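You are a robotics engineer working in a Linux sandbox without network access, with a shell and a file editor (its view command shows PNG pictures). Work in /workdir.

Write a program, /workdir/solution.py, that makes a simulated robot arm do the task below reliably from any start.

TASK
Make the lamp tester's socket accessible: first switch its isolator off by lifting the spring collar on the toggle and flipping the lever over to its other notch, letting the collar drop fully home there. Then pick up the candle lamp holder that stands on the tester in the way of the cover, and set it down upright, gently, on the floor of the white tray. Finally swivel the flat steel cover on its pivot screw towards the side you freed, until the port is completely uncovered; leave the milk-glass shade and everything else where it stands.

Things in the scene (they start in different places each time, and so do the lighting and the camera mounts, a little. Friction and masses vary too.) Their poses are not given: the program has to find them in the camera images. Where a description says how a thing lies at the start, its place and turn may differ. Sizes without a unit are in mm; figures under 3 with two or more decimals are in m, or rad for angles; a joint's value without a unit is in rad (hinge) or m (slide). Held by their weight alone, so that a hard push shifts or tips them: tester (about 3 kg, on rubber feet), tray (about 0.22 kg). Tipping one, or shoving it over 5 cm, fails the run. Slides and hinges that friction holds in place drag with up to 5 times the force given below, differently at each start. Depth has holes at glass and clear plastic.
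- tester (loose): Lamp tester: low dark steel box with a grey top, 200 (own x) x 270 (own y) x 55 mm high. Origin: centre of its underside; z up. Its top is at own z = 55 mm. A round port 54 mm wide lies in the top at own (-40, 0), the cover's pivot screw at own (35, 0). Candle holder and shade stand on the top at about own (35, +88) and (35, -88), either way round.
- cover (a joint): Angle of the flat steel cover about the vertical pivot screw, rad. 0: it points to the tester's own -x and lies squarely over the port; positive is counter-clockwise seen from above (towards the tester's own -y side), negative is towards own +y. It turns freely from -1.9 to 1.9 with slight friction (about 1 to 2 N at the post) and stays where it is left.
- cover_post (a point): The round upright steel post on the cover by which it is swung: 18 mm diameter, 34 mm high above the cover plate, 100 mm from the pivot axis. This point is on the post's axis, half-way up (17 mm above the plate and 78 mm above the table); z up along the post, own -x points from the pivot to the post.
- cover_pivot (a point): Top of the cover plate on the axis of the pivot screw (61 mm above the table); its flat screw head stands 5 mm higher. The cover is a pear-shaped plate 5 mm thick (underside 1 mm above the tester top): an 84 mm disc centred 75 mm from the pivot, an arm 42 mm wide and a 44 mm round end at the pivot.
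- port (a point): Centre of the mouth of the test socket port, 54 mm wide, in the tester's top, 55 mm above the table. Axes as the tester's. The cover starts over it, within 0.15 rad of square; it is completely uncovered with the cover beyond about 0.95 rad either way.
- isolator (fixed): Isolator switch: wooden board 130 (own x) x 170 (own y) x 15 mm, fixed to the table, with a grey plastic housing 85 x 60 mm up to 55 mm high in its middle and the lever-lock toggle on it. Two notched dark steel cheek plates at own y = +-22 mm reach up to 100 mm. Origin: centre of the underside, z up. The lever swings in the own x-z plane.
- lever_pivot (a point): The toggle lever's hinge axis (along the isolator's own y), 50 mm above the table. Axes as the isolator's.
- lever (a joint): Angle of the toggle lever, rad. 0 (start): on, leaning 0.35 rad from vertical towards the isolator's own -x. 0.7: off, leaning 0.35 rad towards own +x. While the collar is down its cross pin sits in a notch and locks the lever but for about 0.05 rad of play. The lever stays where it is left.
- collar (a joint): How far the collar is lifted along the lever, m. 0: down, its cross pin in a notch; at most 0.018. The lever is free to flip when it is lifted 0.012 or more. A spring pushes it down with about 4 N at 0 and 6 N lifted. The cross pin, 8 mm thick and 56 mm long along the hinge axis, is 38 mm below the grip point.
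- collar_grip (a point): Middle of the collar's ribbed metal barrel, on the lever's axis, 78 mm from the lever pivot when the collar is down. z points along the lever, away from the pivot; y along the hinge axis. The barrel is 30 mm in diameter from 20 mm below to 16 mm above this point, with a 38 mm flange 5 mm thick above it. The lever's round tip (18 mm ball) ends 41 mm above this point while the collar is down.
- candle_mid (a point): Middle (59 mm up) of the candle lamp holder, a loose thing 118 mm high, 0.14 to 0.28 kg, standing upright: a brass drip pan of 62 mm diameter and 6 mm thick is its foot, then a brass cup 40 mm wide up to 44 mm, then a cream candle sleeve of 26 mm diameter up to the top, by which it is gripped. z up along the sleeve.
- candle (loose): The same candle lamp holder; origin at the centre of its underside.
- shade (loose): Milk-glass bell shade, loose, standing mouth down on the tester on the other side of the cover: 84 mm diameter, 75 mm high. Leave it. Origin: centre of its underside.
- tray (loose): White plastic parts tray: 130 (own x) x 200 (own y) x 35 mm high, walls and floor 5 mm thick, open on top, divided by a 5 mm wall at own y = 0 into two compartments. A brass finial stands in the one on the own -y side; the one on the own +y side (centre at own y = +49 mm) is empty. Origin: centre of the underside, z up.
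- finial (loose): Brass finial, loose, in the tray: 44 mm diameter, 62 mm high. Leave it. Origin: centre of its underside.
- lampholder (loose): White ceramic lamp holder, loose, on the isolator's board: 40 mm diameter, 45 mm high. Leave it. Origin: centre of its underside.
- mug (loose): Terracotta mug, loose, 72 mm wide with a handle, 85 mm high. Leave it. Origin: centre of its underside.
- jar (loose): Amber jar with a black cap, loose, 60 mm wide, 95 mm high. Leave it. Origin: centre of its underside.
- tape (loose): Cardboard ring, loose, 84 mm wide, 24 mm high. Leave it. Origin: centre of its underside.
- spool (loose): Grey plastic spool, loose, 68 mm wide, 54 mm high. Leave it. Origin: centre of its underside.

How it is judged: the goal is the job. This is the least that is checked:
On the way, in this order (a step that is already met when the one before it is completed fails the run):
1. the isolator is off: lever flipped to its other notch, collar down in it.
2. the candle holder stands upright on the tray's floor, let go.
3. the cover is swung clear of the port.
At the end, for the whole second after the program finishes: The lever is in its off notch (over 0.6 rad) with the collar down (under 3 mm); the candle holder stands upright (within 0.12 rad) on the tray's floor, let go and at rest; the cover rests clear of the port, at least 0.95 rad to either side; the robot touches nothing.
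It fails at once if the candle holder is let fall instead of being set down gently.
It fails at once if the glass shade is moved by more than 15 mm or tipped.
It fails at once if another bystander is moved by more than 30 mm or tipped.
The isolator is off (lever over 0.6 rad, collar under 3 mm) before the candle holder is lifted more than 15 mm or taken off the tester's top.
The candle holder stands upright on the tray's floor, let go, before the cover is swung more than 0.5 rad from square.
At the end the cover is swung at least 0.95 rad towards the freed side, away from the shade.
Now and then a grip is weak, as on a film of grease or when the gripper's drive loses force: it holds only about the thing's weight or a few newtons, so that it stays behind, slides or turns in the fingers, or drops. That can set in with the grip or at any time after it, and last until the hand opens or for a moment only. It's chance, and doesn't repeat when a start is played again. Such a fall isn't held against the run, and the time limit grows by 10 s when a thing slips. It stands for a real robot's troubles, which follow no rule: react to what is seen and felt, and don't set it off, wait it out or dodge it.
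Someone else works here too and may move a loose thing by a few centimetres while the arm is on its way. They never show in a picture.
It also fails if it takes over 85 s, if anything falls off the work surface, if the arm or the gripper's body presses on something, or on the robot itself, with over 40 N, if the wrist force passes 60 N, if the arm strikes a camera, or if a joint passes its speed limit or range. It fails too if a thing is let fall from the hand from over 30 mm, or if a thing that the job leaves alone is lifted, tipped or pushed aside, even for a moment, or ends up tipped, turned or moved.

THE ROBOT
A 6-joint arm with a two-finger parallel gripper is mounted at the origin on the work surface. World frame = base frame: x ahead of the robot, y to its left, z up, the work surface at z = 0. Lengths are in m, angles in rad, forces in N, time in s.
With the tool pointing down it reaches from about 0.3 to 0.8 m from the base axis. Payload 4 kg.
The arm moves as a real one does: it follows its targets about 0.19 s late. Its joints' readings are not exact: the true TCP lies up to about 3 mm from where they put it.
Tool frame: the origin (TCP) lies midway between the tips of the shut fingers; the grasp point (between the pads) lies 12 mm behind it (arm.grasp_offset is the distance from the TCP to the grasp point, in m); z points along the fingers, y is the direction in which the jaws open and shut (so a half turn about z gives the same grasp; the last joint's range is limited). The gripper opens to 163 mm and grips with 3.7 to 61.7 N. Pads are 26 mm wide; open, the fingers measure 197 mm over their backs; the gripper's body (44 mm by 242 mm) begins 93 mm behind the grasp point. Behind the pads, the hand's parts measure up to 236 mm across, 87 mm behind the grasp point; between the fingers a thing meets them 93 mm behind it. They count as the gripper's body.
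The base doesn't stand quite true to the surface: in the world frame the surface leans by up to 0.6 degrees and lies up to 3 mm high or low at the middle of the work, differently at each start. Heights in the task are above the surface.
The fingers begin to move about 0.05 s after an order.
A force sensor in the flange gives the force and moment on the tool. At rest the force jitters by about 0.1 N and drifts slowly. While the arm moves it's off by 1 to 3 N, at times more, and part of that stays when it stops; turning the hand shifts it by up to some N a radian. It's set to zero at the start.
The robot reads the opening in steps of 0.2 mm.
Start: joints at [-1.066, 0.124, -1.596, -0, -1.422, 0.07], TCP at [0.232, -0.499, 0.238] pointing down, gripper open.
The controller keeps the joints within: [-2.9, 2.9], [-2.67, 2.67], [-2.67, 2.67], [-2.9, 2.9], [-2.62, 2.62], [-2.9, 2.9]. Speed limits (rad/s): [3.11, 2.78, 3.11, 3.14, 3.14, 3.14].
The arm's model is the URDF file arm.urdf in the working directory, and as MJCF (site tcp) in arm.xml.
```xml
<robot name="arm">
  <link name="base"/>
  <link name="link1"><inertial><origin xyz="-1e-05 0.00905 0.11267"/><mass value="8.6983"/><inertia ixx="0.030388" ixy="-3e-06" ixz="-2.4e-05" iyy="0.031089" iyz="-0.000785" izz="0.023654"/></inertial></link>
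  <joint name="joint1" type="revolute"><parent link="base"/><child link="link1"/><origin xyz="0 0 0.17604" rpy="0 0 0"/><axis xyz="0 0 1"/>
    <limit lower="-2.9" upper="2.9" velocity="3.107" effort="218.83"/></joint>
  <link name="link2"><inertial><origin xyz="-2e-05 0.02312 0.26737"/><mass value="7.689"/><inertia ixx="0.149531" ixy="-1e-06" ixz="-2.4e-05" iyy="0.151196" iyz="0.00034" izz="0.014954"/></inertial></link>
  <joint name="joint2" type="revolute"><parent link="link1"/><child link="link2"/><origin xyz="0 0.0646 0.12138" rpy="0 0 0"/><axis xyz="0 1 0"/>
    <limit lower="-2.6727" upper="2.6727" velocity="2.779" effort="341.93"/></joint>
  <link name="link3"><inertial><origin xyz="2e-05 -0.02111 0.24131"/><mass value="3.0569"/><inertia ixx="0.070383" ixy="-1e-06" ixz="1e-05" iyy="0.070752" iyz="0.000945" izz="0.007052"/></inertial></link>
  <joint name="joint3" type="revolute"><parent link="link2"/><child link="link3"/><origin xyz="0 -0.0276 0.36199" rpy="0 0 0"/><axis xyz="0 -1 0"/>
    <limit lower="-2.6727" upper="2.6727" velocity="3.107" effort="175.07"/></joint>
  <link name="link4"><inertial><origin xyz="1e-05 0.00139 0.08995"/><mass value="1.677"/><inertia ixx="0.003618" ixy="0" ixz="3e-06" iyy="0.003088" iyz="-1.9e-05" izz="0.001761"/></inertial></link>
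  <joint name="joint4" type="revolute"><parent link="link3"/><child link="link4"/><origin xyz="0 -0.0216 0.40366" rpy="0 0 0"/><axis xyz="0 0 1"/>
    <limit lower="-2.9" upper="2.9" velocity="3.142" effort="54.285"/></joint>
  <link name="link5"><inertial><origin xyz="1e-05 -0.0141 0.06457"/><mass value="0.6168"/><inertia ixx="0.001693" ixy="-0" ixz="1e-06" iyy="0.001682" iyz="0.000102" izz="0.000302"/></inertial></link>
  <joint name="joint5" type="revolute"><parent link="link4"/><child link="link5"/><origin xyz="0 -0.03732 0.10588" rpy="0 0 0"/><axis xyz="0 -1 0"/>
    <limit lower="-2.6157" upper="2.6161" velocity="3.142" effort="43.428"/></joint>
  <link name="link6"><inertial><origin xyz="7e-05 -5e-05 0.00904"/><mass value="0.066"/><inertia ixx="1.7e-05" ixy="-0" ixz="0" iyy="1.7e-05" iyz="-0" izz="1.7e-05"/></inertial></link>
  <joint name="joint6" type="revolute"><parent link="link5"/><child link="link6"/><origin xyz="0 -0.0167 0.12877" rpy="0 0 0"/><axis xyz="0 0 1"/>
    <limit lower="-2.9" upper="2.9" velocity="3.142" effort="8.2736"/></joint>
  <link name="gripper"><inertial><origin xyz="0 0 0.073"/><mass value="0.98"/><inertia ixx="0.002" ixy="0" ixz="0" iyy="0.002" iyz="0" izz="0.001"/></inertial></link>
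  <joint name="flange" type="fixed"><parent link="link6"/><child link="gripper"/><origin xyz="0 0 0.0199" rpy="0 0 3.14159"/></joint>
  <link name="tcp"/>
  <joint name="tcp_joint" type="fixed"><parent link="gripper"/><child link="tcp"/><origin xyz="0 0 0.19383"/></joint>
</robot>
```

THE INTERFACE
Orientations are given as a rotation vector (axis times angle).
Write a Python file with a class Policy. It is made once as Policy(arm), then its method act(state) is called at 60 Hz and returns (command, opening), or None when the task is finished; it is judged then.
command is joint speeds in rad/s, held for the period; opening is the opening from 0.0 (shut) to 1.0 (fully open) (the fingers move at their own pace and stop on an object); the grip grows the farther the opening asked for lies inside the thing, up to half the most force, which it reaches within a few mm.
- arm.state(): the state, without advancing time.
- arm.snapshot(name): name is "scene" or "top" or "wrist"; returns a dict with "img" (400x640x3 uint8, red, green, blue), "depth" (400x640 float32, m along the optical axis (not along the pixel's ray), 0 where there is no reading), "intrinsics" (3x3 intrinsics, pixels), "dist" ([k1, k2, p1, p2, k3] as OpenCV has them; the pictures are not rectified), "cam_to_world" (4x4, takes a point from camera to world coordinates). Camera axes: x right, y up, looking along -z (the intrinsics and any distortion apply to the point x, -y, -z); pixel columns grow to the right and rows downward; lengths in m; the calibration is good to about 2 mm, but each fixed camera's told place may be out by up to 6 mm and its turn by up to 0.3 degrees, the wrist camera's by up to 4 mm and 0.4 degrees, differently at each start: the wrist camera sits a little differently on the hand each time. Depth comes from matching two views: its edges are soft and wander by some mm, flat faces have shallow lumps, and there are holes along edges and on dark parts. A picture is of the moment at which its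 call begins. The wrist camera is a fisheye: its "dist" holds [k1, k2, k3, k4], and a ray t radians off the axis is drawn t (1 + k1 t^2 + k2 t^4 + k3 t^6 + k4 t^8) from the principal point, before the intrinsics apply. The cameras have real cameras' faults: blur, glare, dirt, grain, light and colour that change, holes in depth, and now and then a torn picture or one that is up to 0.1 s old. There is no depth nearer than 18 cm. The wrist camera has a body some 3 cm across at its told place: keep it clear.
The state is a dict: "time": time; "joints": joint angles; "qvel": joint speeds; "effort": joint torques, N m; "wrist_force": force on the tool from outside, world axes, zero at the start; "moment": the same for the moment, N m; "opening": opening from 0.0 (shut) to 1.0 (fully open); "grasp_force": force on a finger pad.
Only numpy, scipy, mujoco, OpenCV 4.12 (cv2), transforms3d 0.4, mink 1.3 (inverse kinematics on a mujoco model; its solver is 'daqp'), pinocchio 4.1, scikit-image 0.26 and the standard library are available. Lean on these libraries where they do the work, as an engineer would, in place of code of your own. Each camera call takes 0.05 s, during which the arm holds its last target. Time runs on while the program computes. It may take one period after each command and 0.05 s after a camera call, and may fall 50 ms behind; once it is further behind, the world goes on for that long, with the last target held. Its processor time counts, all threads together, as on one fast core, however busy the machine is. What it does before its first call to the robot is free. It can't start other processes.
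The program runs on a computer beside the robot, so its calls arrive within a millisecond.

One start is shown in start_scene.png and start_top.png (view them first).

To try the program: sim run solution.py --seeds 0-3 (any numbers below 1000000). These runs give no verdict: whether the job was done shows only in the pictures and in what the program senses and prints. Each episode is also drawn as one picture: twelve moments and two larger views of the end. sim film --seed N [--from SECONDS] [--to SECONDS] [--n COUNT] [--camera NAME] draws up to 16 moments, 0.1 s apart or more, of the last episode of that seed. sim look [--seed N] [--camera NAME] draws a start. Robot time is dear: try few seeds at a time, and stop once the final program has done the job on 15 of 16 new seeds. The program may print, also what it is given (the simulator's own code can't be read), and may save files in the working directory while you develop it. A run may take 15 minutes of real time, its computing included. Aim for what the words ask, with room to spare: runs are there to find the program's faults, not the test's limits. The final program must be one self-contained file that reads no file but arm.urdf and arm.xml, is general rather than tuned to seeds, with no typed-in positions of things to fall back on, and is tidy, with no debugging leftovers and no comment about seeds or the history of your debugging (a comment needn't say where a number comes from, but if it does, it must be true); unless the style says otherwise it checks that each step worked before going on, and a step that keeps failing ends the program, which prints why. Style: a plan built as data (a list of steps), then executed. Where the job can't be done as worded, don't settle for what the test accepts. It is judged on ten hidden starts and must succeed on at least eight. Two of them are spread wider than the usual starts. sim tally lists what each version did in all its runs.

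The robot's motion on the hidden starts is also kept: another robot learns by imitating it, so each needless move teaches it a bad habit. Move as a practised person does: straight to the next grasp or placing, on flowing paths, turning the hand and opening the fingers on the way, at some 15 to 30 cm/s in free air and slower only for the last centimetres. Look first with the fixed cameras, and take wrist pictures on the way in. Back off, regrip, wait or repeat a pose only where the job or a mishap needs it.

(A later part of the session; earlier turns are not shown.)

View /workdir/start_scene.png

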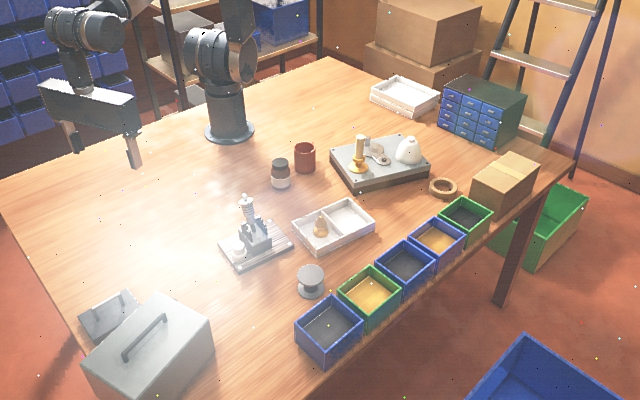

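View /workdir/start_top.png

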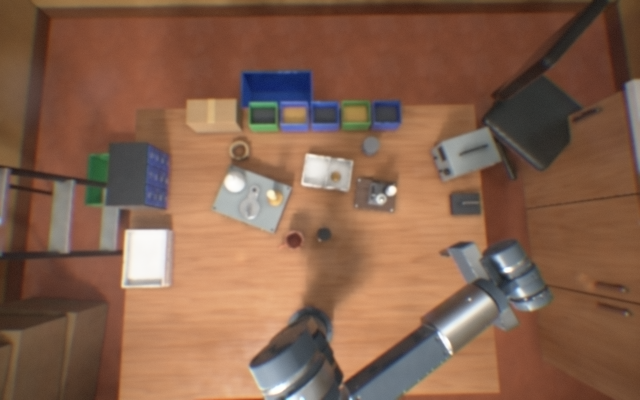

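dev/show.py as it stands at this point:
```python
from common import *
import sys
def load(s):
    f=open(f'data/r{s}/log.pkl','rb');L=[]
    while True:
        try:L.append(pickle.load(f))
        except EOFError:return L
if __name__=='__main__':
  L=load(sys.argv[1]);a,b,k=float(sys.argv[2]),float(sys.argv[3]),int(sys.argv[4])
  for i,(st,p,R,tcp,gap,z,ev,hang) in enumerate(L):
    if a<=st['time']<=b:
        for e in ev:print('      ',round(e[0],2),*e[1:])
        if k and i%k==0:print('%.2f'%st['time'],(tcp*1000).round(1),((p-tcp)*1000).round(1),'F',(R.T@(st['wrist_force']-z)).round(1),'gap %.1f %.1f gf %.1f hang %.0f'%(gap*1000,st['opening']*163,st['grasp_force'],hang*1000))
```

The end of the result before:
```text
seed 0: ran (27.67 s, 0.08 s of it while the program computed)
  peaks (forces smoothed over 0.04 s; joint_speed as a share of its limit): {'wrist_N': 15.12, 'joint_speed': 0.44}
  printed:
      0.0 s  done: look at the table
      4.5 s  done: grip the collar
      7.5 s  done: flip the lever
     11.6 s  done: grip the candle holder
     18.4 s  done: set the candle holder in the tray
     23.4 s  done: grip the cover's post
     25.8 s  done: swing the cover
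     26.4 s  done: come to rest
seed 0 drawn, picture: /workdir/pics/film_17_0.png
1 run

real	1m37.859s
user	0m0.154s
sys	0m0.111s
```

View /workdir/pics/film_17_0.png

```bash
cd /workdir; python dev/show.py 0 0 30 6
```

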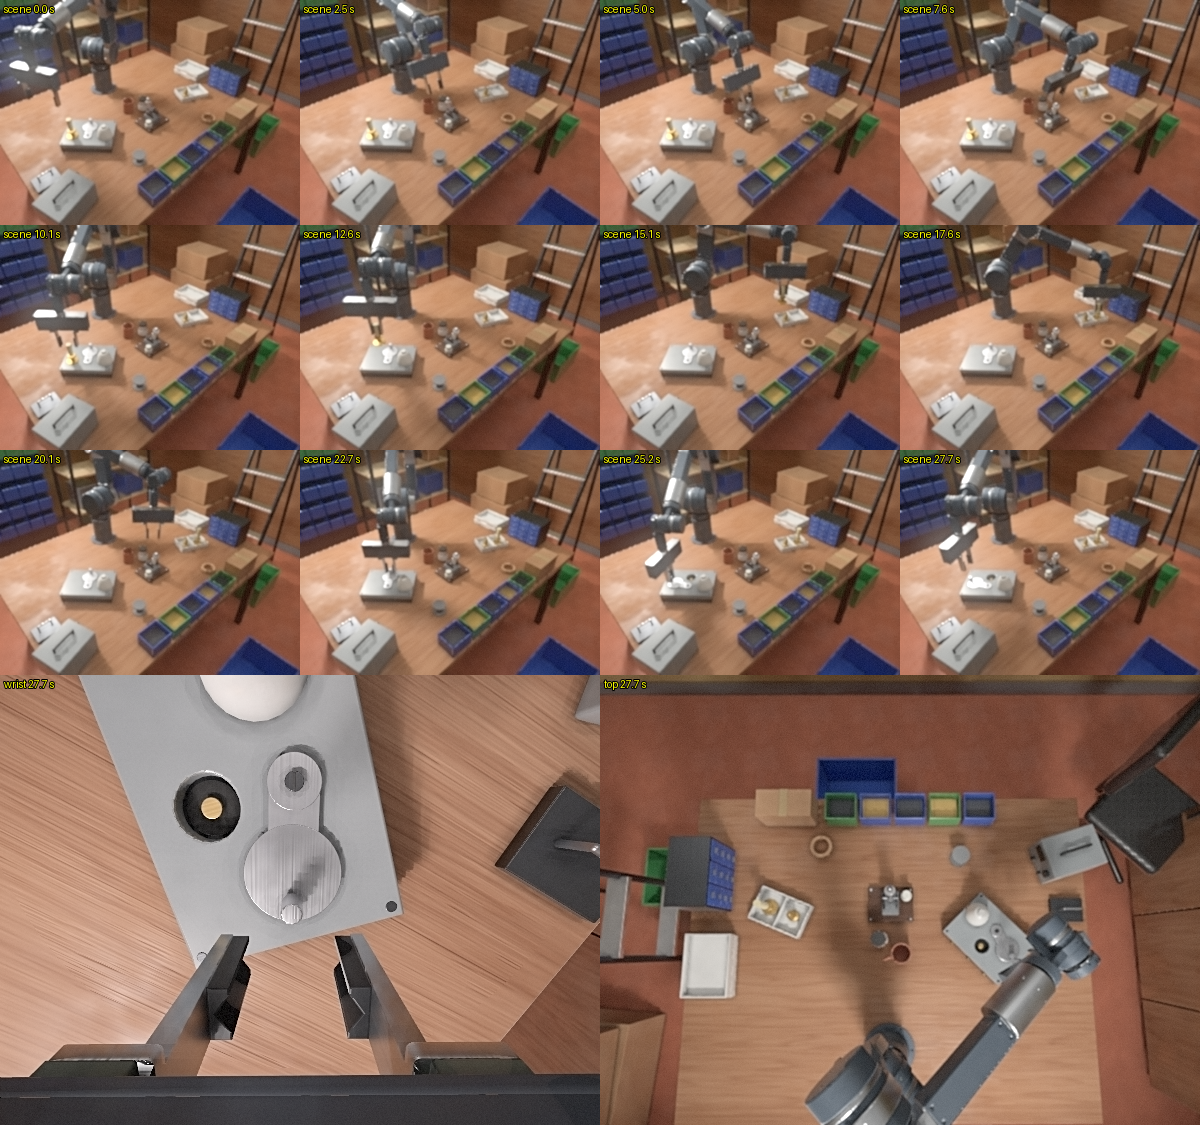

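```text
0.00 [ 231.4 -498.4  237.7] [0. 0. 0.] F [0. 0. 0.] gap 163.0 163.0 gf 0.0 hang 0
0.28 [ 231.4 -498.4  237.7] [ 1.8  3.6 -0.3] F [0.4 0.1 0. ] gap 68.0 160.8 gf 0.0 hang 0
0.38 [ 231.7 -498.1  238.5] [ 6.5 13.3 -1.7] F [ 0.3  0.9 -0.2] gap 68.0 144.9 gf 0.0 hang 0
0.48 [ 234.1 -493.2  238.5] [12.2 24.5 -2.9] F [0.8 0.8 0.4] gap 68.0 125.6 gf 0.0 hang 0
0.58 [ 239.6 -482.1  237.2] [17.9 35.8 -3.1] F [-0.5  2.4  1.2] gap 68.0 106.0 gf 0.0 hang 0
0.68 [ 247.9 -465.1  235.9] [22.1 43.8 -3.6] F [-1.   2.4  0. ] gap 68.0 86.4 gf 0.0 hang 0
0.78 [ 259.1 -443.5  234.7] [23.5 47.1 -4.2] F [-1.1  1.9 -0.3] gap 68.0 70.9 gf 0.0 hang 0
0.88 [ 271.2 -419.5  233.5] [23.9 48.2 -4.7] F [-0.3  2.3  0.8] gap 68.0 68.4 gf 0.0 hang 0
0.98 [ 283.6 -394.9  232. ] [24.  48.5 -5. ] F [-0.7  2.1  1.3] gap 68.0 68.1 gf 0.0 hang 0
1.08 [ 296.1 -370.   230.4] [24.  48.6 -5.2] F [-2.1  0.8 -0.3] gap 68.0 68.1 gf 0.0 hang 0
1.18 [ 308.6 -345.1  228.7] [24.  48.7 -5.2] F [-1.   1.6  0.3] gap 68.0 68.1 gf 0.0 hang 0
1.28 [ 321.1 -320.2  226.9] [24.  48.8 -5.1] F [-3.2  2.6 -0.4] gap 68.0 68.1 gf 0.0 hang 0
1.38 [ 333.6 -295.3  225.1] [24.  48.9 -5.1] F [-3.   0.1  0.2] gap 68.0 68.1 gf 0.0 hang 0
1.48 [ 346.2 -270.4  223.4] [24.  49.  -5.1] F [-3.1  1.8 -0.4] gap 68.0 68.1 gf 0.0 hang 0
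       1.58 isolator_shape [ 0.5252 -0.0083  0.0051 -0.0159 -0.0066 -0.0008]
1.58 [ 358.7 -245.5  221.6] [23.9 49.  -5.1] F [-4.   1.4 -0.4] gap 68.0 68.1 gf 0.0 hang 0
1.73 [ 374.9 -211.9  219.3] [18.5 40.1 -3.7] F [-4.2  1.6  0.4] gap 68.0 68.1 gf 0.0 hang 0
       1.82 isolator_shape [ 0.5252 -0.0078  0.0047  0.0043 -0.0098  0.0003]
1.88 [ 389.5 -181.9  217.5] [14.4 34.6 -2.7] F [-4.6  2.7  0.7] gap 68.0 68.1 gf 0.0 hang 0
1.98 [ 397.2 -162.6  216.6] [17.4 39.9 -2.7] F [-5.8  3.6 -0. ] gap 68.0 68.1 gf 0.0 hang 0
       2.05 isolator_shape [ 0.5249 -0.008   0.0043 -0.0093 -0.0069  0.0001]
2.13 [ 411.  -131.8  215.6] [14.8 33.9 -2.8] F [-6.4  2.  -0.7] gap 68.0 68.1 gf 0.0 hang 0
2.23 [ 418.6 -113.6  214.8] [18.6 40.3 -3.3] F [-7.3  2.7 -0.8] gap 68.0 68.1 gf 0.0 hang 0
       2.28 isolator_shape [ 0.5243 -0.0083  0.0039 -0.008  -0.0025 -0.0001]
2.38 [432.7 -83.6 214. ] [15.4 32.9 -4.2] F [-7.9  2.9  0.4] gap 68.0 68.1 gf 0.0 hang 0
2.48 [440.7 -66.3 213.9] [18.1 35.5 -8.4] F [-8.1  3.8 -0.3] gap 68.0 68.1 gf 0.0 hang 0
       2.52 isolator_shape [ 0.5236 -0.0085  0.0035 -0.0086  0.005  -0.0001]
2.63 [452.7 -40.  208.3] [ 16.4  24.7 -11.7] F [-7.3  3.  -0.4] gap 68.0 68.1 gf 0.0 hang 0
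2.73 [459.6 -26.7 202.4] [ 18.   18.5 -20.2] F [-7.8  2.6  0.6] gap 68.0 68.1 gf 0.0 hang 0
       2.75 isolator_shape [ 0.5242 -0.0092  0.0033 -0.0203 -0.0036  0.    ]
2.88 [471.3 -12.2 189. ] [ 11.8   4.2 -22.1] F [-7.3  3.3 -0.7] gap 68.0 68.1 gf 0.0 hang 0
       2.98 isolator_shape [ 0.5239 -0.0096  0.0032 -0.0111 -0.0063  0.    ]
2.98 [477.8  -9.1 178.7] [  9.9   1.  -24.9] F [-7.7  3.4 -1. ] gap 68.0 68.1 gf 0.0 hang 0
3.13 [486.1  -8.1 163.7] [  5.4  -0.1 -20.7] F [-7.9  3.4 -0.5] gap 68.0 68.1 gf 0.0 hang 0
3.23 [489.8  -8.  154.4] [  4.6  -0.4 -19.7] F [-7.3  3.6 -0.3] gap 68.0 68.1 gf 0.0 hang 0
3.33 [492.7  -7.9 144.5] [  3.7  -0.6 -15.5] F [-7.5  3.3 -0.1] gap 68.0 68.1 gf 0.0 hang 0
3.43 [494.8  -7.7 135.9] [ 2.4 -0.8 -9.2] F [-7.9  3.  -0.8] gap 68.0 68.1 gf 0.0 hang 0
3.53 [496.3  -7.6 130.4] [ 0.9 -0.9 -3.6] F [-7.6  2.4  0.3] gap 48.0 65.7 gf 0.0 hang 0
3.63 [497.2  -7.5 128.4] [ 0.  -1.  -1.7] F [-8.4  3.4  0.2] gap 48.0 51.8 gf 0.0 hang 0
3.73 [497.9  -7.5 128.5] [-0.7 -1.  -1.8] F [ 0.2 -0.2  0. ] gap 45.5 48.3 gf 0.0 hang 0
3.83 [498.2  -7.5 128.6] [-0.9 -1.  -1.9] F [ 0.1  0.2 -0.4] gap 42.5 45.6 gf 0.0 hang 0
3.93 [498.2  -7.8 128.5] [-1.  -0.7 -1.8] F [-0.3 -0.2  0.1] gap 39.5 42.8 gf 0.0 hang 0
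4.03 [498.1  -8.1 128.2] [-0.9 -0.4 -1.5] F [-0.1 -0.6 -0.7] gap 36.5 39.7 gf 0.0 hang 0
4.13 [498.2  -8.8 128.1] [-1.   0.3 -1.4] F [ 0.3  2.3 -4.5] gap 33.5 37.1 gf 31.1 hang 0
4.23 [498.2  -8.9 128.1] [-1.   0.3 -1.4] F [ 0.1  0.7 -4.8] gap 30.5 37.1 gf 30.8 hang 0
4.33 [498.2  -8.9 128.1] [-1.   0.3 -1.4] F [ 0.   0.7 -5.1] gap 28.0 37.1 gf 30.8 hang 0
4.43 [498.2  -8.9 128.1] [-1.   0.3 -1.4] F [ 0.1  0.4 -6.6] gap 28.0 37.1 gf 30.8 hang 0
4.53 [498.2  -8.9 128.1] [-1.3  0.3 -0.4] F [ 0.1  0.5 -7.9] gap 28.0 37.1 gf 30.8 hang 0
4.63 [498.2  -8.9 128.1] [-2.4  0.3  2.6] F [ 0.4  0.5 -8.2] gap 28.0 37.1 gf 30.8 hang 0
4.73 [498.   -8.9 128.3] [-3.6  0.4  6.3] F [2.9 0.5 4.4] gap 28.0 37.1 gf 30.9 hang 0
4.83 [496.9  -9.  130.5] [-4.   0.5  8. ] F [ 6.2 -1.9  5.3] gap 28.0 37.1 gf 30.9 hang 0
4.93 [495.6  -9.2 134.4] [-3.6  0.7  6.8] F [ 5.6 -5.9  5.9] gap 28.0 37.1 gf 30.9 hang 0
5.03 [494.3  -9.4 137.9] [-1.1  1.   4.4] F [ 6.4 -7.8  6. ] gap 28.0 37.1 gf 30.9 hang 0
5.13 [493.3  -9.3 139.8] [3.4 1.  3.7] F [ 8.1 -5.9  6.3] gap 28.0 37.1 gf 30.9 hang 0
5.23 [492.6  -9.1 141.7] [9.2 0.7 3.2] F [ 1.5 -1.6  6.1] gap 28.0 37.1 gf 30.9 hang 0
5.33 [493.7  -9.1 141.8] [14.6  0.7  4.4] F [-3.5 -2.   7.2] gap 28.0 37.1 gf 30.9 hang 0
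5.43 [498.6  -9.2 142.8] [17.   0.7  4.4] F [-3.1 -1.9  6.4] gap 28.0 37.1 gf 30.9 hang 0
5.53 [505.3  -9.3 144.2] [18.2  0.7  3.3] F [-2.8 -2.   5.2] gap 28.0 37.1 gf 30.9 hang 0
5.63 [512.9  -9.4 145.2] [18.5  0.7  2.1] F [-4.3 -3.1  5. ] gap 28.0 37.1 gf 30.9 hang 0
5.73 [521.   -9.5 145.5] [17.9  0.7  0.9] F [-2.9 -1.9  2.7] gap 28.0 37.1 gf 30.9 hang 0
5.83 [529.   -9.5 145. ] [16.5  0.7  0.1] F [-3.2 -2.1  4.1] gap 28.0 37.1 gf 30.9 hang 0
5.93 [536.6  -9.6 143.8] [14.2  0.7 -0.1] F [-3.3 -3.1  2.3] gap 28.0 37.1 gf 30.8 hang 0
6.03 [543.3  -9.7 142.1] [11.2  0.7  0.4] F [-4.3 -2.9  2.5] gap 28.0 37.1 gf 30.8 hang 0
6.13 [548.6  -9.7 140.2] [7.2 0.7 0.4] F [-5.4 -2.4  2.5] gap 28.0 37.1 gf 30.9 hang 0
6.23 [552.2  -9.7 138.1] [ 2.4  0.7 -0.7] F [-5.6 -2.4  1.7] gap 28.0 37.1 gf 30.9 hang 0
6.33 [553.2  -9.7 135.6] [-0.   0.7 -2.2] F [-5.4 -3.1  0.7] gap 28.0 37.1 gf 30.9 hang 0
6.43 [552.5  -9.7 133.6] [-0.7  0.7 -4. ] F [-5.1 -2.7  0.6] gap 28.0 37.1 gf 30.9 hang 0
6.53 [552.2  -9.7 132.9] [-1.3  0.7 -5.7] F [-4.3 -2.  -0. ] gap 28.0 37.1 gf 30.9 hang 0
6.63 [551.4  -9.6 130.2] [-0.5  0.6 -3.3] F [-4.9 -1.2 -0. ] gap 28.0 37.1 gf 30.9 hang 0
6.73 [550.8  -9.6 128.4] [ 0.   0.6 -1.5] F [ -5.7  -1.9 -12. ] gap 28.0 37.1 gf 30.8 hang 0
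6.83 [551.2  -9.6 128. ] [-0.4  0.7 -1.2] F [-2.5 -0.3 -4.1] gap 68.0 39.4 gf 0.0 hang 0
6.93 [552.   -9.6 127.7] [-1.1  0.6  1. ] F [-2.1 -0.8 -5.1] gap 68.0 55.2 gf 0.0 hang 0
7.03 [551.9  -9.4 127.7] [-1.1  0.4  9.8] F [-2.  -0.1 -4.5] gap 68.0 66.4 gf 0.0 hang 0
7.13 [550.3  -9.3 129.4] [ 0.6  0.3 23.7] F [-2.2 -0.6 -4. ] gap 68.0 67.7 gf 0.0 hang 0
7.23 [548.6  -9.3 138.6] [ 2.2  0.3 32.6] F [-1.2 -1.3 -2.7] gap 68.0 67.9 gf 0.0 hang 0
7.33 [550.2  -9.2 155.5] [ 0.6  0.2 33.7] F [-1.3  0.2 -3.6] gap 68.0 68.1 gf 0.0 hang 0
7.43 [551.8  -9.1 174.7] [-1.   0.2 32.5] F [-1.7 -0.6 -4.1] gap 68.0 68.1 gf 0.0 hang 0
       7.47 isolator_shape [ 0.5242 -0.0104  0.0039 -0.0162  0.6793  0.    ]
7.58 [552.5  -9.1 200.5] [-3.7 -4.7 24.6] F [-0.5 -0.2 -4.1] gap 66.0 67.4 gf 0.0 hang 0
7.68 [551.4 -10.2 213.2] [ -9.4 -19.5  21.6] F [-2.4 -0.9 -3.9] gap 66.0 66.2 gf 0.0 hang 0
7.78 [548.2 -17.  224.6] [-16.4 -36.9  13.3] F [-0.8 -2.8 -3.3] gap 66.0 66.1 gf 0.0 hang 0
7.88 [542.9 -34.4 234.6] [-22.1 -45.3   2.4] F [-1.3 -1.9 -6. ] gap 66.0 66.1 gf 0.0 hang 0
7.98 [531.9 -57.3 238.9] [-22.  -48.1  -3. ] F [-2.6 -0.4 -4.4] gap 66.0 66.1 gf 0.0 hang 0
8.08 [520.8 -82.1 239.3] [-21.9 -49.   -4.5] F [-1.2 -2.  -4.9] gap 66.0 66.1 gf 0.0 hang 0
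8.18 [ 509.8 -107.6  238.6] [-21.9 -49.3  -5. ] F [-1.3 -2.  -4.4] gap 66.0 66.1 gf 0.0 hang 0
8.28 [ 498.9 -133.2  237.7] [-21.9 -49.4  -5.2] F [ 0.1 -2.1 -3.8] gap 66.0 66.1 gf 0.0 hang 0
8.38 [ 488.  -158.9  236.7] [-21.9 -49.5  -5.3] F [-1.4 -1.4 -5. ] gap 66.0 66.1 gf 0.0 hang 0
8.48 [ 477.  -184.6  235.6] [-21.9 -49.5  -5.3] F [-0.6 -1.7 -5. ] gap 66.0 66.1 gf 0.0 hang 0
       8.52 candle_shape [ 0.3585 -0.446   0.0554  0.    ]
8.63 [ 460.9 -221.1  234.2] [-17.5 -39.   -5.1] F [ 1.1 -0.9 -2.5] gap 66.0 66.1 gf 0.0 hang 0
8.73 [ 452.5 -241.   233.4] [-21.6 -45.3  -5.3] F [ 1.2 -5.1 -4.4] gap 66.0 66.1 gf 0.0 hang 0
       8.75 candle_shape [ 0.3587 -0.4461  0.0555  0.    ]
8.88 [ 437.1 -273.4  231.9] [-18.7 -39.   -4.9] F [-0.  -3.7 -2.5] gap 66.0 66.1 gf 0.0 hang 0
       8.98 candle_shape [ 0.3589 -0.4455  0.0556  0.    ]
8.98 [ 427.7 -293.7  231.4] [-21.4 -44.8  -5.4] F [ 0.  -4.1 -4.4] gap 66.0 66.1 gf 0.0 hang 0
9.13 [ 412.5 -325.2  230.2] [-17.9 -39.3  -5.3] F [ 0.8 -4.8 -3.7] gap 66.0 66.1 gf 0.0 hang 0
       9.22 candle_shape [ 0.3594 -0.4452  0.0557  0.    ]
9.28 [ 398.  -356.   229.2] [-15.  -34.3  -5.3] F [ 1.6 -4.8 -2.8] gap 66.0 66.1 gf 0.0 hang 0
9.38 [ 387.7 -374.4  227.7] [-15.2 -40.   -6.7] F [ 0.5 -5.4 -2.8] gap 66.0 66.1 gf 0.0 hang 0
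       9.45 candle_shape [ 0.3599 -0.4448  0.056   0.    ]
9.53 [ 374.6 -404.5  225.3] [-11.  -30.3 -12.6] F [ 1.5 -5.4 -2.3] gap 66.0 66.1 gf 0.0 hang 0
9.63 [ 367.4 -421.3  221.2] [ -8.  -23.6 -23.8] F [ 1.8 -6.  -3.4] gap 66.0 66.1 gf 0.0 hang 0
       9.68 candle_shape [ 0.3606 -0.4449  0.0561  0.    ]
9.78 [ 361.7 -440.4  206.3] [ -2.5  -5.1 -28.4] F [ 1.3 -4.9 -2.9] gap 66.0 66.1 gf 0.0 hang 0
9.88 [ 361.  -445.4  193.5] [ -1.6   0.  -32.8] F [ 1.3 -4.4 -3.2] gap 66.0 66.1 gf 0.0 hang 0
       9.92 candle_shape [ 0.3605 -0.4451  0.0562  0.    ]
10.03 [ 360.  -445.   169.7] [ -0.4  -0.3 -23.7] F [-0.2 -7.  -1.2] gap 66.0 66.1 gf 0.0 hang 0
10.13 [ 359.9 -444.9  157.5] [ -0.1  -0.3 -23.9] F [ 1.4 -6.6 -1.7] gap 66.0 66.1 gf 0.0 hang 0
10.23 [ 360.6 -445.6  146.1] [ -0.7   0.5 -22.4] F [-0.  -5.4 -3.2] gap 66.0 66.1 gf 0.0 hang 0
10.33 [ 360.6 -445.5  134.4] [ -0.6   0.4 -17.9] F [ 1.5 -5.9 -2.2] gap 66.0 66.1 gf 0.0 hang 0
10.43 [ 360.3 -445.2  124.5] [ -0.3   0.2 -11.8] F [ 1.3 -6.  -2.4] gap 66.0 66.1 gf 0.0 hang 0
10.53 [ 360.3 -445.2  117.7] [-0.2  0.1 -5.7] F [ 1.3 -5.5 -2.7] gap 36.0 66.1 gf 0.0 hang 0
10.63 [ 360.4 -445.3  114.5] [-0.3  0.2 -2.5] F [ 1.8 -5.5 -3.1] gap 36.0 56.7 gf 0.0 hang 0
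10.73 [ 360.7 -445.6  113.7] [-0.6  0.5 -1.7] F [-0.3  0.2  0.3] gap 34.5 40.2 gf 0.0 hang 0
10.83 [ 360.8 -445.8  113.7] [-0.8  0.7 -1.7] F [-0.5  0.3 -0.2] gap 31.5 35.0 gf 0.0 hang 0
10.93 [ 360.8 -445.8  113.5] [-0.7  0.8 -1.5] F [-0.3  0.1  0.2] gap 28.5 31.7 gf 0.0 hang 0
11.03 [ 360.6 -445.8  113.3] [-0.5  0.7 -1.3] F [-0.4  0.2  0.1] gap 25.5 28.7 gf 0.0 hang 0
11.13 [ 360.5 -445.7  113. ] [-0.5  0.7 -1. ] F [-0.2  0.9 -1.3] gap 22.5 25.7 gf 6.6 hang 0
11.23 [ 360.5 -445.7  113. ] [-0.5  0.7 -1. ] F [-0.8  0.7 -2.3] gap 19.5 25.3 gf 30.9 hang 0
11.33 [ 360.5 -445.7  113. ] [-0.5  0.7 -1. ] F [-0.9  1.  -2.4] gap 16.5 25.3 gf 30.9 hang 0
11.43 [ 360.5 -445.7  113. ] [-0.5  0.7 -1. ] F [-1.1  0.7 -2.5] gap 13.5 25.3 gf 30.9 hang 0
11.53 [ 360.5 -445.7  113. ] [-0.4  0.7 -1. ] F [-0.9  1.2 -2.8] gap 12.0 25.3 gf 30.9 hang 0
11.63 [ 360.5 -445.7  113. ] [-0.5  0.7 -0.4] F [-0.9  1.2 -2.6] gap 12.0 25.3 gf 30.9 hang 57
11.73 [ 360.5 -445.7  113. ] [-0.5  0.7  6. ] F [-0.8  0.8 -2.3] gap 12.0 25.3 gf 30.9 hang 57
11.83 [ 360.  -445.2  113. ] [ 0.   0.2 16. ] F [0.5 0.7 1.7] gap 12.0 25.3 gf 30.9 hang 57
11.93 [ 357.9 -442.8  116.6] [ 2.2 -2.2 22.4] F [ 0.4 -0.5  3.2] gap 12.0 25.3 gf 30.8 hang 57
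12.03 [ 358.8 -443.9  127.4] [ 1.3 -0.5 25.6] F [-0.1  0.7  3.7] gap 12.0 25.3 gf 30.8 hang 57
12.13 [ 359.9 -445.   141.3] [ 0.9  4.3 32.5] F [-0.1  0.2  3.5] gap 12.0 25.3 gf 30.8 hang 57
12.23 [ 359.5 -444.3  157.5] [ 3.5 15.4 39.8] F [-0.4  0.5  2.4] gap 12.0 25.3 gf 30.8 hang 57
12.33 [ 360.  -439.4  177.5] [ 6.5 30.3 34.2] F [-0.1  0.5  1.5] gap 12.0 25.3 gf 30.8 hang 57
12.43 [ 363.6 -428.   198.1] [ 7.8 45.5 18.3] F [-0.7  0.8  1.1] gap 12.0 25.3 gf 30.8 hang 57
12.53 [ 369.4 -409.6  213.7] [ 6.9 54.7  3.7] F [-1.3 -0.6  0.4] gap 12.0 25.3 gf 30.8 hang 57
12.63 [ 374.1 -384.1  219.8] [ 7.3 56.7 -1.3] F [-1.2  0.8  0.7] gap 12.0 25.3 gf 30.8 hang 57
12.73 [ 378.5 -356.5  221.7] [ 7.9 56.7 -2.2] F [-0.2  1.5  1.6] gap 12.0 25.3 gf 30.8 hang 57
12.83 [ 383.4 -328.9  223. ] [ 7.9 56.6 -2.5] F [-1.   1.3  1.3] gap 12.0 25.3 gf 30.8 hang 57
12.93 [ 388.7 -301.3  224.3] [ 7.6 56.6 -2.7] F [0.1 0.7 2.3] gap 12.0 25.3 gf 30.8 hang 57
13.03 [ 393.9 -273.7  225.4] [ 7.4 56.5 -2.7] F [0.5 0.5 1.6] gap 12.0 25.3 gf 30.8 hang 57
13.13 [ 399.1 -246.1  226.4] [ 7.2 56.4 -2.7] F [0.1 0.8 1.5] gap 12.0 25.3 gf 30.8 hang 57
13.23 [ 404.2 -218.5  227.4] [ 7.  56.3 -2.7] F [-0.3  0.3  2.7] gap 12.0 25.3 gf 30.8 hang 57
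13.33 [ 409.4 -190.8  228.5] [ 6.9 56.2 -2.7] F [-0.2  0.4  2.3] gap 12.0 25.3 gf 30.8 hang 57
13.43 [ 414.6 -163.2  229.5] [ 6.7 56.  -2.7] F [-1.1  0.7  1.1] gap 12.0 25.3 gf 30.8 hang 57
13.53 [ 419.7 -135.5  230.5] [ 6.5 55.9 -2.7] F [-1.6 -0.5  3.5] gap 12.0 25.3 gf 30.8 hang 57
13.63 [ 424.9 -107.9  231.5] [ 6.4 55.8 -2.7] F [-0.7  1.2  3.1] gap 12.0 25.3 gf 30.8 hang 57
13.73 [429.9 -80.2 232.5] [ 6.3 55.7 -2.6] F [-0.6  0.5  1.4] gap 12.0 25.3 gf 30.8 hang 57
13.83 [433.6 -52.5 232.5] [ 7.6 55.5 -1.5] F [-0.4  2.3  2.2] gap 12.0 25.3 gf 30.8 hang 57
13.93 [437.9 -25.  233.3] [ 8.3 55.5 -1.3] F [-0.6  1.9  2.1] gap 12.0 25.3 gf 30.8 hang 57
14.03 [443.2   2.5 234.7] [ 8.  55.5 -1.7] F [-1.3  0.7  1.5] gap 12.0 25.3 gf 30.8 hang 57
14.13 [448.3  30.1 235.9] [ 7.8 55.5 -1.8] F [-0.6  0.6  2.3] gap 12.0 25.3 gf 30.8 hang 57
14.23 [453.3  57.6 236.9] [ 7.8 55.5 -1.7] F [-0.7  1.   2.5] gap 12.0 25.3 gf 30.8 hang 57
14.33 [458.4  85.1 237.9] [ 7.8 55.6 -1.8] F [-0.2  0.4  1.4] gap 12.0 25.3 gf 30.8 hang 57
14.43 [463.5 112.7 239.1] [ 7.6 55.5 -1.9] F [-0.5  0.3  3.7] gap 12.0 25.3 gf 30.8 hang 57
14.53 [468.6 140.2 240.2] [ 7.6 55.5 -1.9] F [-0.2 -0.2  1.6] gap 12.0 25.3 gf 30.8 hang 57
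14.63 [473.6 167.8 241.3] [ 7.5 55.5 -2. ] F [0.3 0.8 2.8] gap 12.0 25.3 gf 30.8 hang 57
14.73 [478.7 195.3 242.5] [ 7.4 55.5 -2.1] F [0.  1.  1.8] gap 12.0 25.3 gf 30.8 hang 57
       14.8 tray_shape [ 0.4986  0.4015  0.0065 -0.4143]
14.88 [486.2 236.1 244.1] [ 4.5 41.7 -2.2] F [-0.4  0.8  3.2] gap 12.0 25.3 gf 30.8 hang 57
14.98 [489.9 257.5 244.4] [ 4.7 46.1  0.1] F [-0.9  1.   3.1] gap 12.0 25.3 gf 30.8 hang 57
       15.03 tray_shape [ 0.4988  0.4021  0.0063 -0.4134]
15.13 [495.  290.1 247.7] [ 3.6 39.5 -0.8] F [-2.1  0.9  2.2] gap 12.0 25.3 gf 30.8 hang 55
15.23 [498.  309.3 249.4] [ 4.8 46.8 -1. ] F [0.4 0.  2.9] gap 12.0 25.3 gf 30.8 hang 55
       15.27 tray_shape [ 0.4984  0.4011  0.0061 -0.403 ]
15.38 [503.4 341.7 252.3] [ 3.9 41.3 -2.7] F [0.1 0.7 1.7] gap 12.0 25.3 gf 30.8 hang 55
15.48 [506.4 361.1 253.1] [ 5.1 46.2 -6.7] F [-0.4  1.5  1.3] gap 12.0 25.3 gf 30.8 hang 55
       15.5 tray_shape [ 0.497   0.4015  0.0059 -0.3889]
15.63 [512.5 393.1 252.7] [  1.9  31.8 -21.1] F [ 0.2 -0.5  1.6] gap 12.0 25.3 gf 30.8 hang 55
       15.73 tray_shape [ 0.4982  0.4014  0.0056 -0.4058]
15.73 [514.6 408.6 246.4] [  1.6  27.8 -38.6] F [ 0.7 -0.3  0.4] gap 12.0 25.3 gf 30.8 hang 56
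15.88 [517.1 427.4 224. ] [ -0.2  14.8 -40. ] F [-0.1 -0.9  1.8] gap 12.0 25.3 gf 30.8 hang 56
       15.97 tray_shape [ 0.4977  0.4022  0.0055 -0.4069]
16.03 [519.5 439.7 197.4] [ -2.2   5.3 -35.4] F [ 0.3 -1.1  1.4] gap 12.0 25.3 gf 30.8 hang 56
16.13 [518.8 442.7 178.8] [ -1.5   3.5 -36.7] F [-0.2 -0.   2.4] gap 12.0 25.3 gf 30.8 hang 56
       16.2 tray_shape [ 0.4975  0.4018  0.0054 -0.3996]
16.28 [518.5 445.7 152.5] [ -1.3   1.  -28. ] F [-0.3  0.3  2.7] gap 12.0 25.3 gf 30.8 hang 56
16.38 [517.8 446.1 137.5] [ -0.8   0.6 -28.4] F [-0.5  1.1  2.2] gap 12.0 25.3 gf 30.8 hang 56
       16.43 tray_shape [ 0.4971  0.401   0.0055 -0.4073]
16.53 [517.9 447.1 117.4] [ -0.9  -0.3 -21.2] F [-1.2 -0.1  1.6] gap 12.0 25.3 gf 30.8 hang 56
16.63 [517.4 446.9 106.4] [ -0.5  -0.2 -20.5] F [-0.8 -0.1  2. ] gap 12.0 25.3 gf 30.8 hang 56
16.73 [517.7 447.3  96.5] [ -0.8  -0.7 -18.4] F [-1.  -0.7  1.2] gap 12.0 25.3 gf 30.8 hang 56
16.83 [517.5 447.2  87. ] [ -0.6  -0.6 -13.4] F [-0.6 -0.4  1.6] gap 12.0 25.3 gf 30.8 hang 56
16.93 [517.2 446.9  79.4] [-0.3 -0.3 -7.2] F [0.6 0.5 0.7] gap 12.0 25.3 gf 30.8 hang 56
17.03 [517.2 446.9  75.1] [-0.3 -0.2 -4.2] F [-0.5  0.6 -0.8] gap 12.0 25.3 gf 30.8 hang 56
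17.13 [517.5 447.2  73.5] [-0.5 -0.5 -3.8] F [-0.6  0.3 -0.8] gap 12.0 25.3 gf 30.8 hang 56
17.23 [517.7 447.4  72.5] [-0.8 -0.8 -4. ] F [-0.2  0.7 -0.4] gap 12.0 25.3 gf 30.8 hang 56
17.33 [517.7 447.4  71.2] [-0.7 -0.7 -3.9] F [-0.3  0.5  0.2] gap 12.0 25.3 gf 30.8 hang 56
17.43 [517.6 447.3  69.6] [-0.6 -0.6 -3.5] F [-0.1  0.9  0.4] gap 12.0 25.3 gf 30.8 hang 56
17.53 [517.5 447.2  68.2] [-0.5 -0.5 -3.2] F [-0.2  0.8  1.2] gap 12.0 25.3 gf 30.8 hang 56
17.63 [517.5 447.3  67.5] [-0.5 -0.6  0. ] F [ -1.2   4.3 -14.3] gap 56.0 25.3 gf 30.8 hang 56
17.73 [517.5 447.3  67.3] [-0.5 -0.6  0.2] F [-0.9  0.2 -1.5] gap 56.0 32.0 gf 0.0 hang 56
17.83 [517.4 447.2  67.2] [-0.5 -0.6  4.4] F [-1.1  0.6 -0.6] gap 56.0 49.5 gf 0.0 hang 56
17.93 [517.2 447.   67.3] [-0.2 -0.3 15.4] F [-0.9 -0.3 -1.4] gap 56.0 55.2 gf 0.0 hang 56
18.03 [515.1 445.   70.5] [ 1.8  1.7 29.4] F [-0.5  0.5 -0.3] gap 56.0 55.8 gf 0.0 hang 56
18.13 [515.3 445.1  83. ] [ 1.7  1.5 34.8] F [-1.1  1.2  0.5] gap 56.0 56.0 gf 0.0 hang 56
18.23 [516.9 446.7 102.4] [ 0.  -0.1 33.5] F [ 0.   2.  -0.1] gap 56.0 56.0 gf 0.0 hang 56
18.33 [517.9 447.7 122. ] [-0.9 -1.  31.8] F [ 0.2  0.1 -1.7] gap 56.0 56.0 gf 0.0 hang 56
       18.42 candle_shape [0.5175 0.4478 0.011  0.    ]
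18.48 [517.9 447.7 148.7] [-1.1 -1.9 23.7] F [ 0.1  1.  -0.1] gap 54.0 56.0 gf 0.0 hang 56
18.58 [518.  447.8 163.2] [ -3.6 -13.4  23. ] F [-0.9 -0.1 -1.2] gap 54.0 54.5 gf 0.0 hang 56
18.68 [515.8 444.7 175.2] [ -6.  -32.1  16.8] F [-2.1  0.  -0.3] gap 54.0 54.0 gf 0.0 hang 56
18.78 [514.2 433.7 186.9] [-10.1 -48.3   5. ] F [-1.5 -1.2 -2.6] gap 54.0 54.0 gf 0.0 hang 56
18.88 [509.2 411.7 193.1] [-10.8 -53.7  -2.9] F [-1.1 -1.3 -1.8] gap 54.0 54.0 gf 0.0 hang 56
18.98 [503.6 385.7 194.6] [-11.  -55.   -6.2] F [-0.4  0.  -0.5] gap 54.0 54.0 gf 0.0 hang 56
19.08 [497.9 358.5 194. ] [-11.  -55.2  -7.3] F [-1.4  0.6 -0.1] gap 54.0 54.0 gf 0.0 hang 56
19.18 [492.3 331.2 192.6] [-11.2 -55.2  -7.7] F [-1.4  1.4 -2. ] gap 54.0 54.0 gf 0.0 hang 56
19.28 [486.8 303.9 190.9] [-11.4 -55.2  -7.7] F [-1.8  1.  -0.4] gap 54.0 54.0 gf 0.0 hang 56
19.38 [481.2 276.5 189.1] [-11.5 -55.2  -7.7] F [-0.7  0.3 -0.4] gap 54.0 54.0 gf 0.0 hang 56
19.48 [475.6 249.1 187.4] [-11.7 -55.1  -7.6] F [-1.   0.9 -0.8] gap 54.0 54.0 gf 0.0 hang 56
19.58 [470.  221.6 185.6] [-11.8 -55.   -7.6] F [-0.3 -0.8 -0.5] gap 54.0 54.0 gf 0.0 hang 56
19.68 [464.4 194.2 183.8] [-12.  -55.   -7.5] F [-1.4 -0.2 -0.2] gap 54.0 54.0 gf 0.0 hang 56
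19.78 [458.8 166.8 182. ] [-12.2 -54.9  -7.5] F [-0.4  0.  -0.8] gap 54.0 54.0 gf 0.0 hang 56
19.88 [453.3 139.4 180.2] [-12.3 -54.9  -7.5] F [-1.   1.4 -0.4] gap 54.0 54.0 gf 0.0 hang 56
19.98 [447.7 112.  178.5] [-12.5 -54.8  -7.4] F [ 0.2  0.4 -1.2] gap 54.0 54.0 gf 0.0 hang 56
20.08 [442.1  84.6 176.7] [-12.7 -54.7  -7.4] F [-0.9  0.1  0.5] gap 54.0 54.0 gf 0.0 hang 56
20.18 [436.6  57.2 174.9] [-12.8 -54.7  -7.4] F [-0.5  0.6 -1.4] gap 54.0 54.0 gf 0.0 hang 56
20.28 [431.   29.8 173.2] [-13.  -54.6  -7.4] F [-0.3  0.8 -2.1] gap 54.0 54.0 gf 0.0 hang 56
20.38 [425.4   2.4 171.4] [-13.2 -54.6  -7.3] F [-0.2 -0.4 -1.1] gap 54.0 54.0 gf 0.0 hang 56
20.48 [419.9 -25.1 169.6] [-13.4 -54.5  -7.3] F [-1.1  0.9 -1.5] gap 54.0 54.0 gf 0.0 hang 56
       20.55 tester_shape None
20.63 [411.5 -65.5 167. ] [-10.8 -41.4  -6.4] F [ 0.9  1.5 -0.2] gap 54.0 54.0 gf 0.0 hang 56
20.73 [406.9 -86.8 165.6] [-11.9 -47.4  -6.8] F [-1.9  0.6 -0.1] gap 54.0 54.0 gf 0.0 hang 56
       20.78 tester_shape [ 0.3932 -0.3628  0.0007 -0.7977  0.0453]
20.88 [ 399.5 -120.8  164. ] [-11.6 -40.8  -6.8] F [ 0.1  0.7 -0.8] gap 54.0 54.0 gf 0.0 hang 56
20.98 [ 393.5 -140.5  161.3] [-14.3 -48.3  -5.6] F [-0.   0.8 -1.1] gap 54.0 54.0 gf 0.0 hang 56
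       21.02 tester_shape [ 0.3934 -0.3639  0.001  -0.8021  0.0425]
21.13 [ 383.6 -173.8  158.9] [-12.7 -42.2  -4.8] F [-0.7 -0.5 -1.3] gap 54.0 54.0 gf 0.0 hang 56
21.23 [ 377.5 -193.9  157.9] [-14.  -48.8  -5.4] F [ 0.7 -0.9 -0.9] gap 54.0 54.0 gf 0.0 hang 56
       21.25 tester_shape [ 0.3922 -0.3647  0.0012 -0.8038  0.0159]
21.38 [ 368.4 -226.8  156.2] [-10.9 -40.3  -5.3] F [-1.2  0.5 -0.8] gap 54.0 54.0 gf 0.0 hang 56
       21.48 tester_shape [ 0.3938 -0.3638  0.0015 -0.8048  0.046 ]
21.48 [ 363.2 -245.9  155. ] [-10.9 -43.   -7.5] F [-1.2  0.3 -1.2] gap 54.0 54.0 gf 0.0 hang 56
21.63 [ 356.5 -274.3  152.2] [ -8.3 -33.  -12.3] F [-0.8 -0.2 -0.7] gap 54.0 54.0 gf 0.0 hang 56
       21.72 tester_shape [ 0.3937 -0.3637  0.0016 -0.7854  0.0259]
21.78 [ 351.5 -298.1  145.3] [ -5.8 -20.1 -18.8] F [-0.9 -0.7 -1.7] gap 54.0 54.0 gf 0.0 hang 56
21.88 [ 348.9 -309.7  136.7] [ -3.4 -10.  -25.4] F [-0.2  0.6 -2.5] gap 54.0 54.0 gf 0.0 hang 56
       21.95 tester_shape [ 0.3943 -0.3638  0.0017 -0.7972  0.0463]
22.03 [ 348.8 -319.   120.1] [ -3.3  -0.7 -21.9] F [-0.8  0.5 -2.2] gap 54.0 54.0 gf 0.0 hang 56
22.13 [ 347.5 -319.5  108.7] [ -1.8  -0.2 -21. ] F [-0.4  0.7 -1.1] gap 54.0 54.0 gf 0.0 hang 56
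22.23 [ 347.  -319.7   98.3] [ -1.3  -0.1 -18.6] F [-1.1  1.3 -2.3] gap 54.0 54.0 gf 0.0 hang 56
22.33 [ 346.7 -319.8   88.8] [ -1.    0.  -13.9] F [-0.3 -0.6 -1.7] gap 54.0 54.0 gf 0.0 hang 56
22.43 [ 346.3 -319.8   81.1] [-0.6  0.  -7.6] F [-0.8 -0.2 -1.4] gap 28.0 54.0 gf 0.0 hang 56
22.53 [ 346.1 -319.9   76.5] [-0.4  0.  -3. ] F [-0.5  0.3 -1.2] gap 28.0 49.8 gf 0.0 hang 56
22.63 [ 346.3 -320.1   75.1] [-0.6  0.3 -1.6] F [0.1 0.2 0.1] gap 27.5 33.5 gf 0.0 hang 56
22.73 [ 346.6 -320.4   75. ] [-0.9  0.6 -1.5] F [-0.1 -0.1 -0. ] gap 24.5 28.0 gf 0.0 hang 56
22.83 [ 346.7 -320.5   74.9] [-1.   0.7 -1.4] F [ 0.1 -0.5 -0.2] gap 21.5 24.6 gf 0.0 hang 56
22.93 [ 346.6 -320.5   74.8] [-0.9  0.6 -1.3] F [-0.2 -0.4  0.1] gap 18.5 21.6 gf 0.0 hang 56
23.03 [ 346.5 -320.4   74.5] [-0.8  0.6 -1. ] F [ 0.2  0.2 -0.3] gap 15.5 18.6 gf 0.0 hang 56
23.13 [ 346.5 -320.3   74.4] [-0.8  0.5 -0.9] F [-0.2 -3.2 -4. ] gap 12.5 17.3 gf 30.9 hang 56
23.23 [ 346.6 -320.3   74.4] [-0.7  0.6 -0.9] F [-0.2 -3.1 -4.1] gap 9.5 17.3 gf 30.9 hang 56
23.33 [ 346.5 -320.3   74.4] [-0.7  0.6 -0.9] F [-0.5 -3.2 -3.9] gap 8.0 17.3 gf 30.9 hang 56
23.43 [ 346.5 -320.3   74.4] [-0.7  0.6 -0.9] F [-0.4 -3.3 -4.5] gap 8.0 17.3 gf 30.9 hang 56
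23.53 [ 346.5 -320.3   74.4] [-2.  -0.9 -0.8] F [-0.9 -3.5 -6.8] gap 8.0 17.3 gf 30.9 hang 56
23.63 [ 346.3 -320.5   74.4] [-4.9 -4.2 -0.7] F [-0.5 -3.9 -6.7] gap 8.0 17.3 gf 30.9 hang 56
23.73 [ 344.7 -322.3   74.4] [-7.6 -8.  -0.6] F [ 0.6 -3.2 -5.7] gap 8.0 17.3 gf 30.9 hang 56
23.83 [ 341.5 -326.    74.2] [ -9.3 -11.7  -0.4] F [  3.7  -3.5 -11.1] gap 8.0 17.3 gf 30.9 hang 56
23.93 [ 337.3 -331.6   74.2] [-10.  -15.3   0.2] F [  5.3  -2.3 -11.4] gap 8.0 17.3 gf 30.9 hang 56
24.03 [ 332.6 -339.    74.2] [ -9.5 -18.6   0.5] F [ 2.7 -1.3 -8.3] gap 8.0 17.3 gf 30.9 hang 56
24.13 [ 328.  -348.2   74.2] [ -8.  -21.1   0.7] F [-0.1 -1.8 -9.3] gap 8.0 17.3 gf 30.9 hang 56
24.23 [ 324.  -358.7   74.2] [ -5.7 -22.8   0.9] F [ 1.9 -1.3 -5.8] gap 8.0 17.3 gf 30.9 hang 56
24.33 [ 321.1 -370.1   74.1] [ -2.9 -23.5   1. ] F [ 0.5  0.7 -4.7] gap 8.0 17.3 gf 30.9 hang 56
24.43 [ 319.6 -381.9   74.1] [ -0.2 -23.1   1. ] F [-0.3  1.2 -4. ] gap 8.0 17.3 gf 30.9 hang 56
24.53 [ 319.4 -393.7   74. ] [  2.2 -21.6   1.1] F [-0.8  1.9 -4.6] gap 8.0 17.3 gf 30.9 hang 56
24.63 [ 320.6 -404.7   73.9] [  3.9 -19.2   1.2] F [-1.   0.4 -3.9] gap 8.0 17.3 gf 30.9 hang 56
24.73 [ 322.6 -414.7   73.8] [  4.6 -15.9   1.3] F [-2.8  1.  -4.7] gap 8.0 17.3 gf 30.9 hang 56
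24.83 [ 325.2 -423.    73.8] [  4.2 -12.    1.3] F [-1.1  1.  -4.8] gap 8.0 17.3 gf 30.9 hang 56
24.93 [ 327.7 -429.3   73.7] [ 2.7 -7.6  1.4] F [-1.   0.6 -5.7] gap 8.0 17.3 gf 30.9 hang 56
25.03 [ 329.7 -433.5   73.7] [ 0.8 -3.5  1.5] F [-1.2  1.5 -5.9] gap 8.0 17.3 gf 30.9 hang 56
25.13 [ 330.6 -435.3   73.7] [-0.1 -1.6  1.6] F [-1.4  1.5 -5.9] gap 8.0 17.3 gf 30.9 hang 56
25.23 [ 330.7 -435.8   73.7] [-0.3 -1.1  1.6] F [-8.6  3.5 -0.7] gap 48.0 18.1 gf 0.3 hang 56
25.33 [ 329.9 -435.7   73.5] [ 0.5 -1.3  2.9] F [-8.8  2.2  0.4] gap 48.0 32.4 gf 0.0 hang 56
25.43 [ 329.9 -436.1   74.4] [ 0.5 -0.8  9.7] F [-8.4  2.6  0.2] gap 48.0 45.6 gf 0.0 hang 56
25.53 [ 329.7 -435.9   76.7] [ 0.7 -1.  21.9] F [-9.   3.2  0.9] gap 48.0 47.8 gf 0.0 hang 56
25.63 [ 329.6 -435.8   85.2] [ 0.9 -1.2 31.4] F [-9.3  3.1  1.6] gap 48.0 48.0 gf 0.0 hang 56
25.73 [ 330.3 -436.6  101.2] [ 0.1 -0.3 33.4] F [-9.6  1.5  0.2] gap 48.0 48.0 gf 0.0 hang 56
       25.8 tester_shape [ 0.3941 -0.3655  0.0018 -0.787   1.2614]
25.88 [ 331.6 -438.1  129.1] [-1.2  1.1 22.4] F [-8.7  2.9 -0.2] gap 48.0 48.0 gf 0.0 hang 56
25.98 [ 331.9 -438.4  142.8] [-1.4  1.5 19.1] F [-8.9  2.4 -0.4] gap 48.0 48.0 gf 0.0 hang 56
26.08 [ 331.3 -437.7  153.1] [-0.8  0.7 12.2] F [-9.4  3.  -0.5] gap 48.0 48.0 gf 0.0 hang 56
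26.18 [ 331.3 -437.8  161. ] [-0.9  0.8  4.3] F [-9.2  2.9  0.4] gap 48.0 48.0 gf 0.0 hang 56
26.28 [ 331.3 -437.7  164.4] [-0.8  0.7  0.9] F [-8.8  2.5  0.8] gap 48.0 48.0 gf 0.0 hang 56
```

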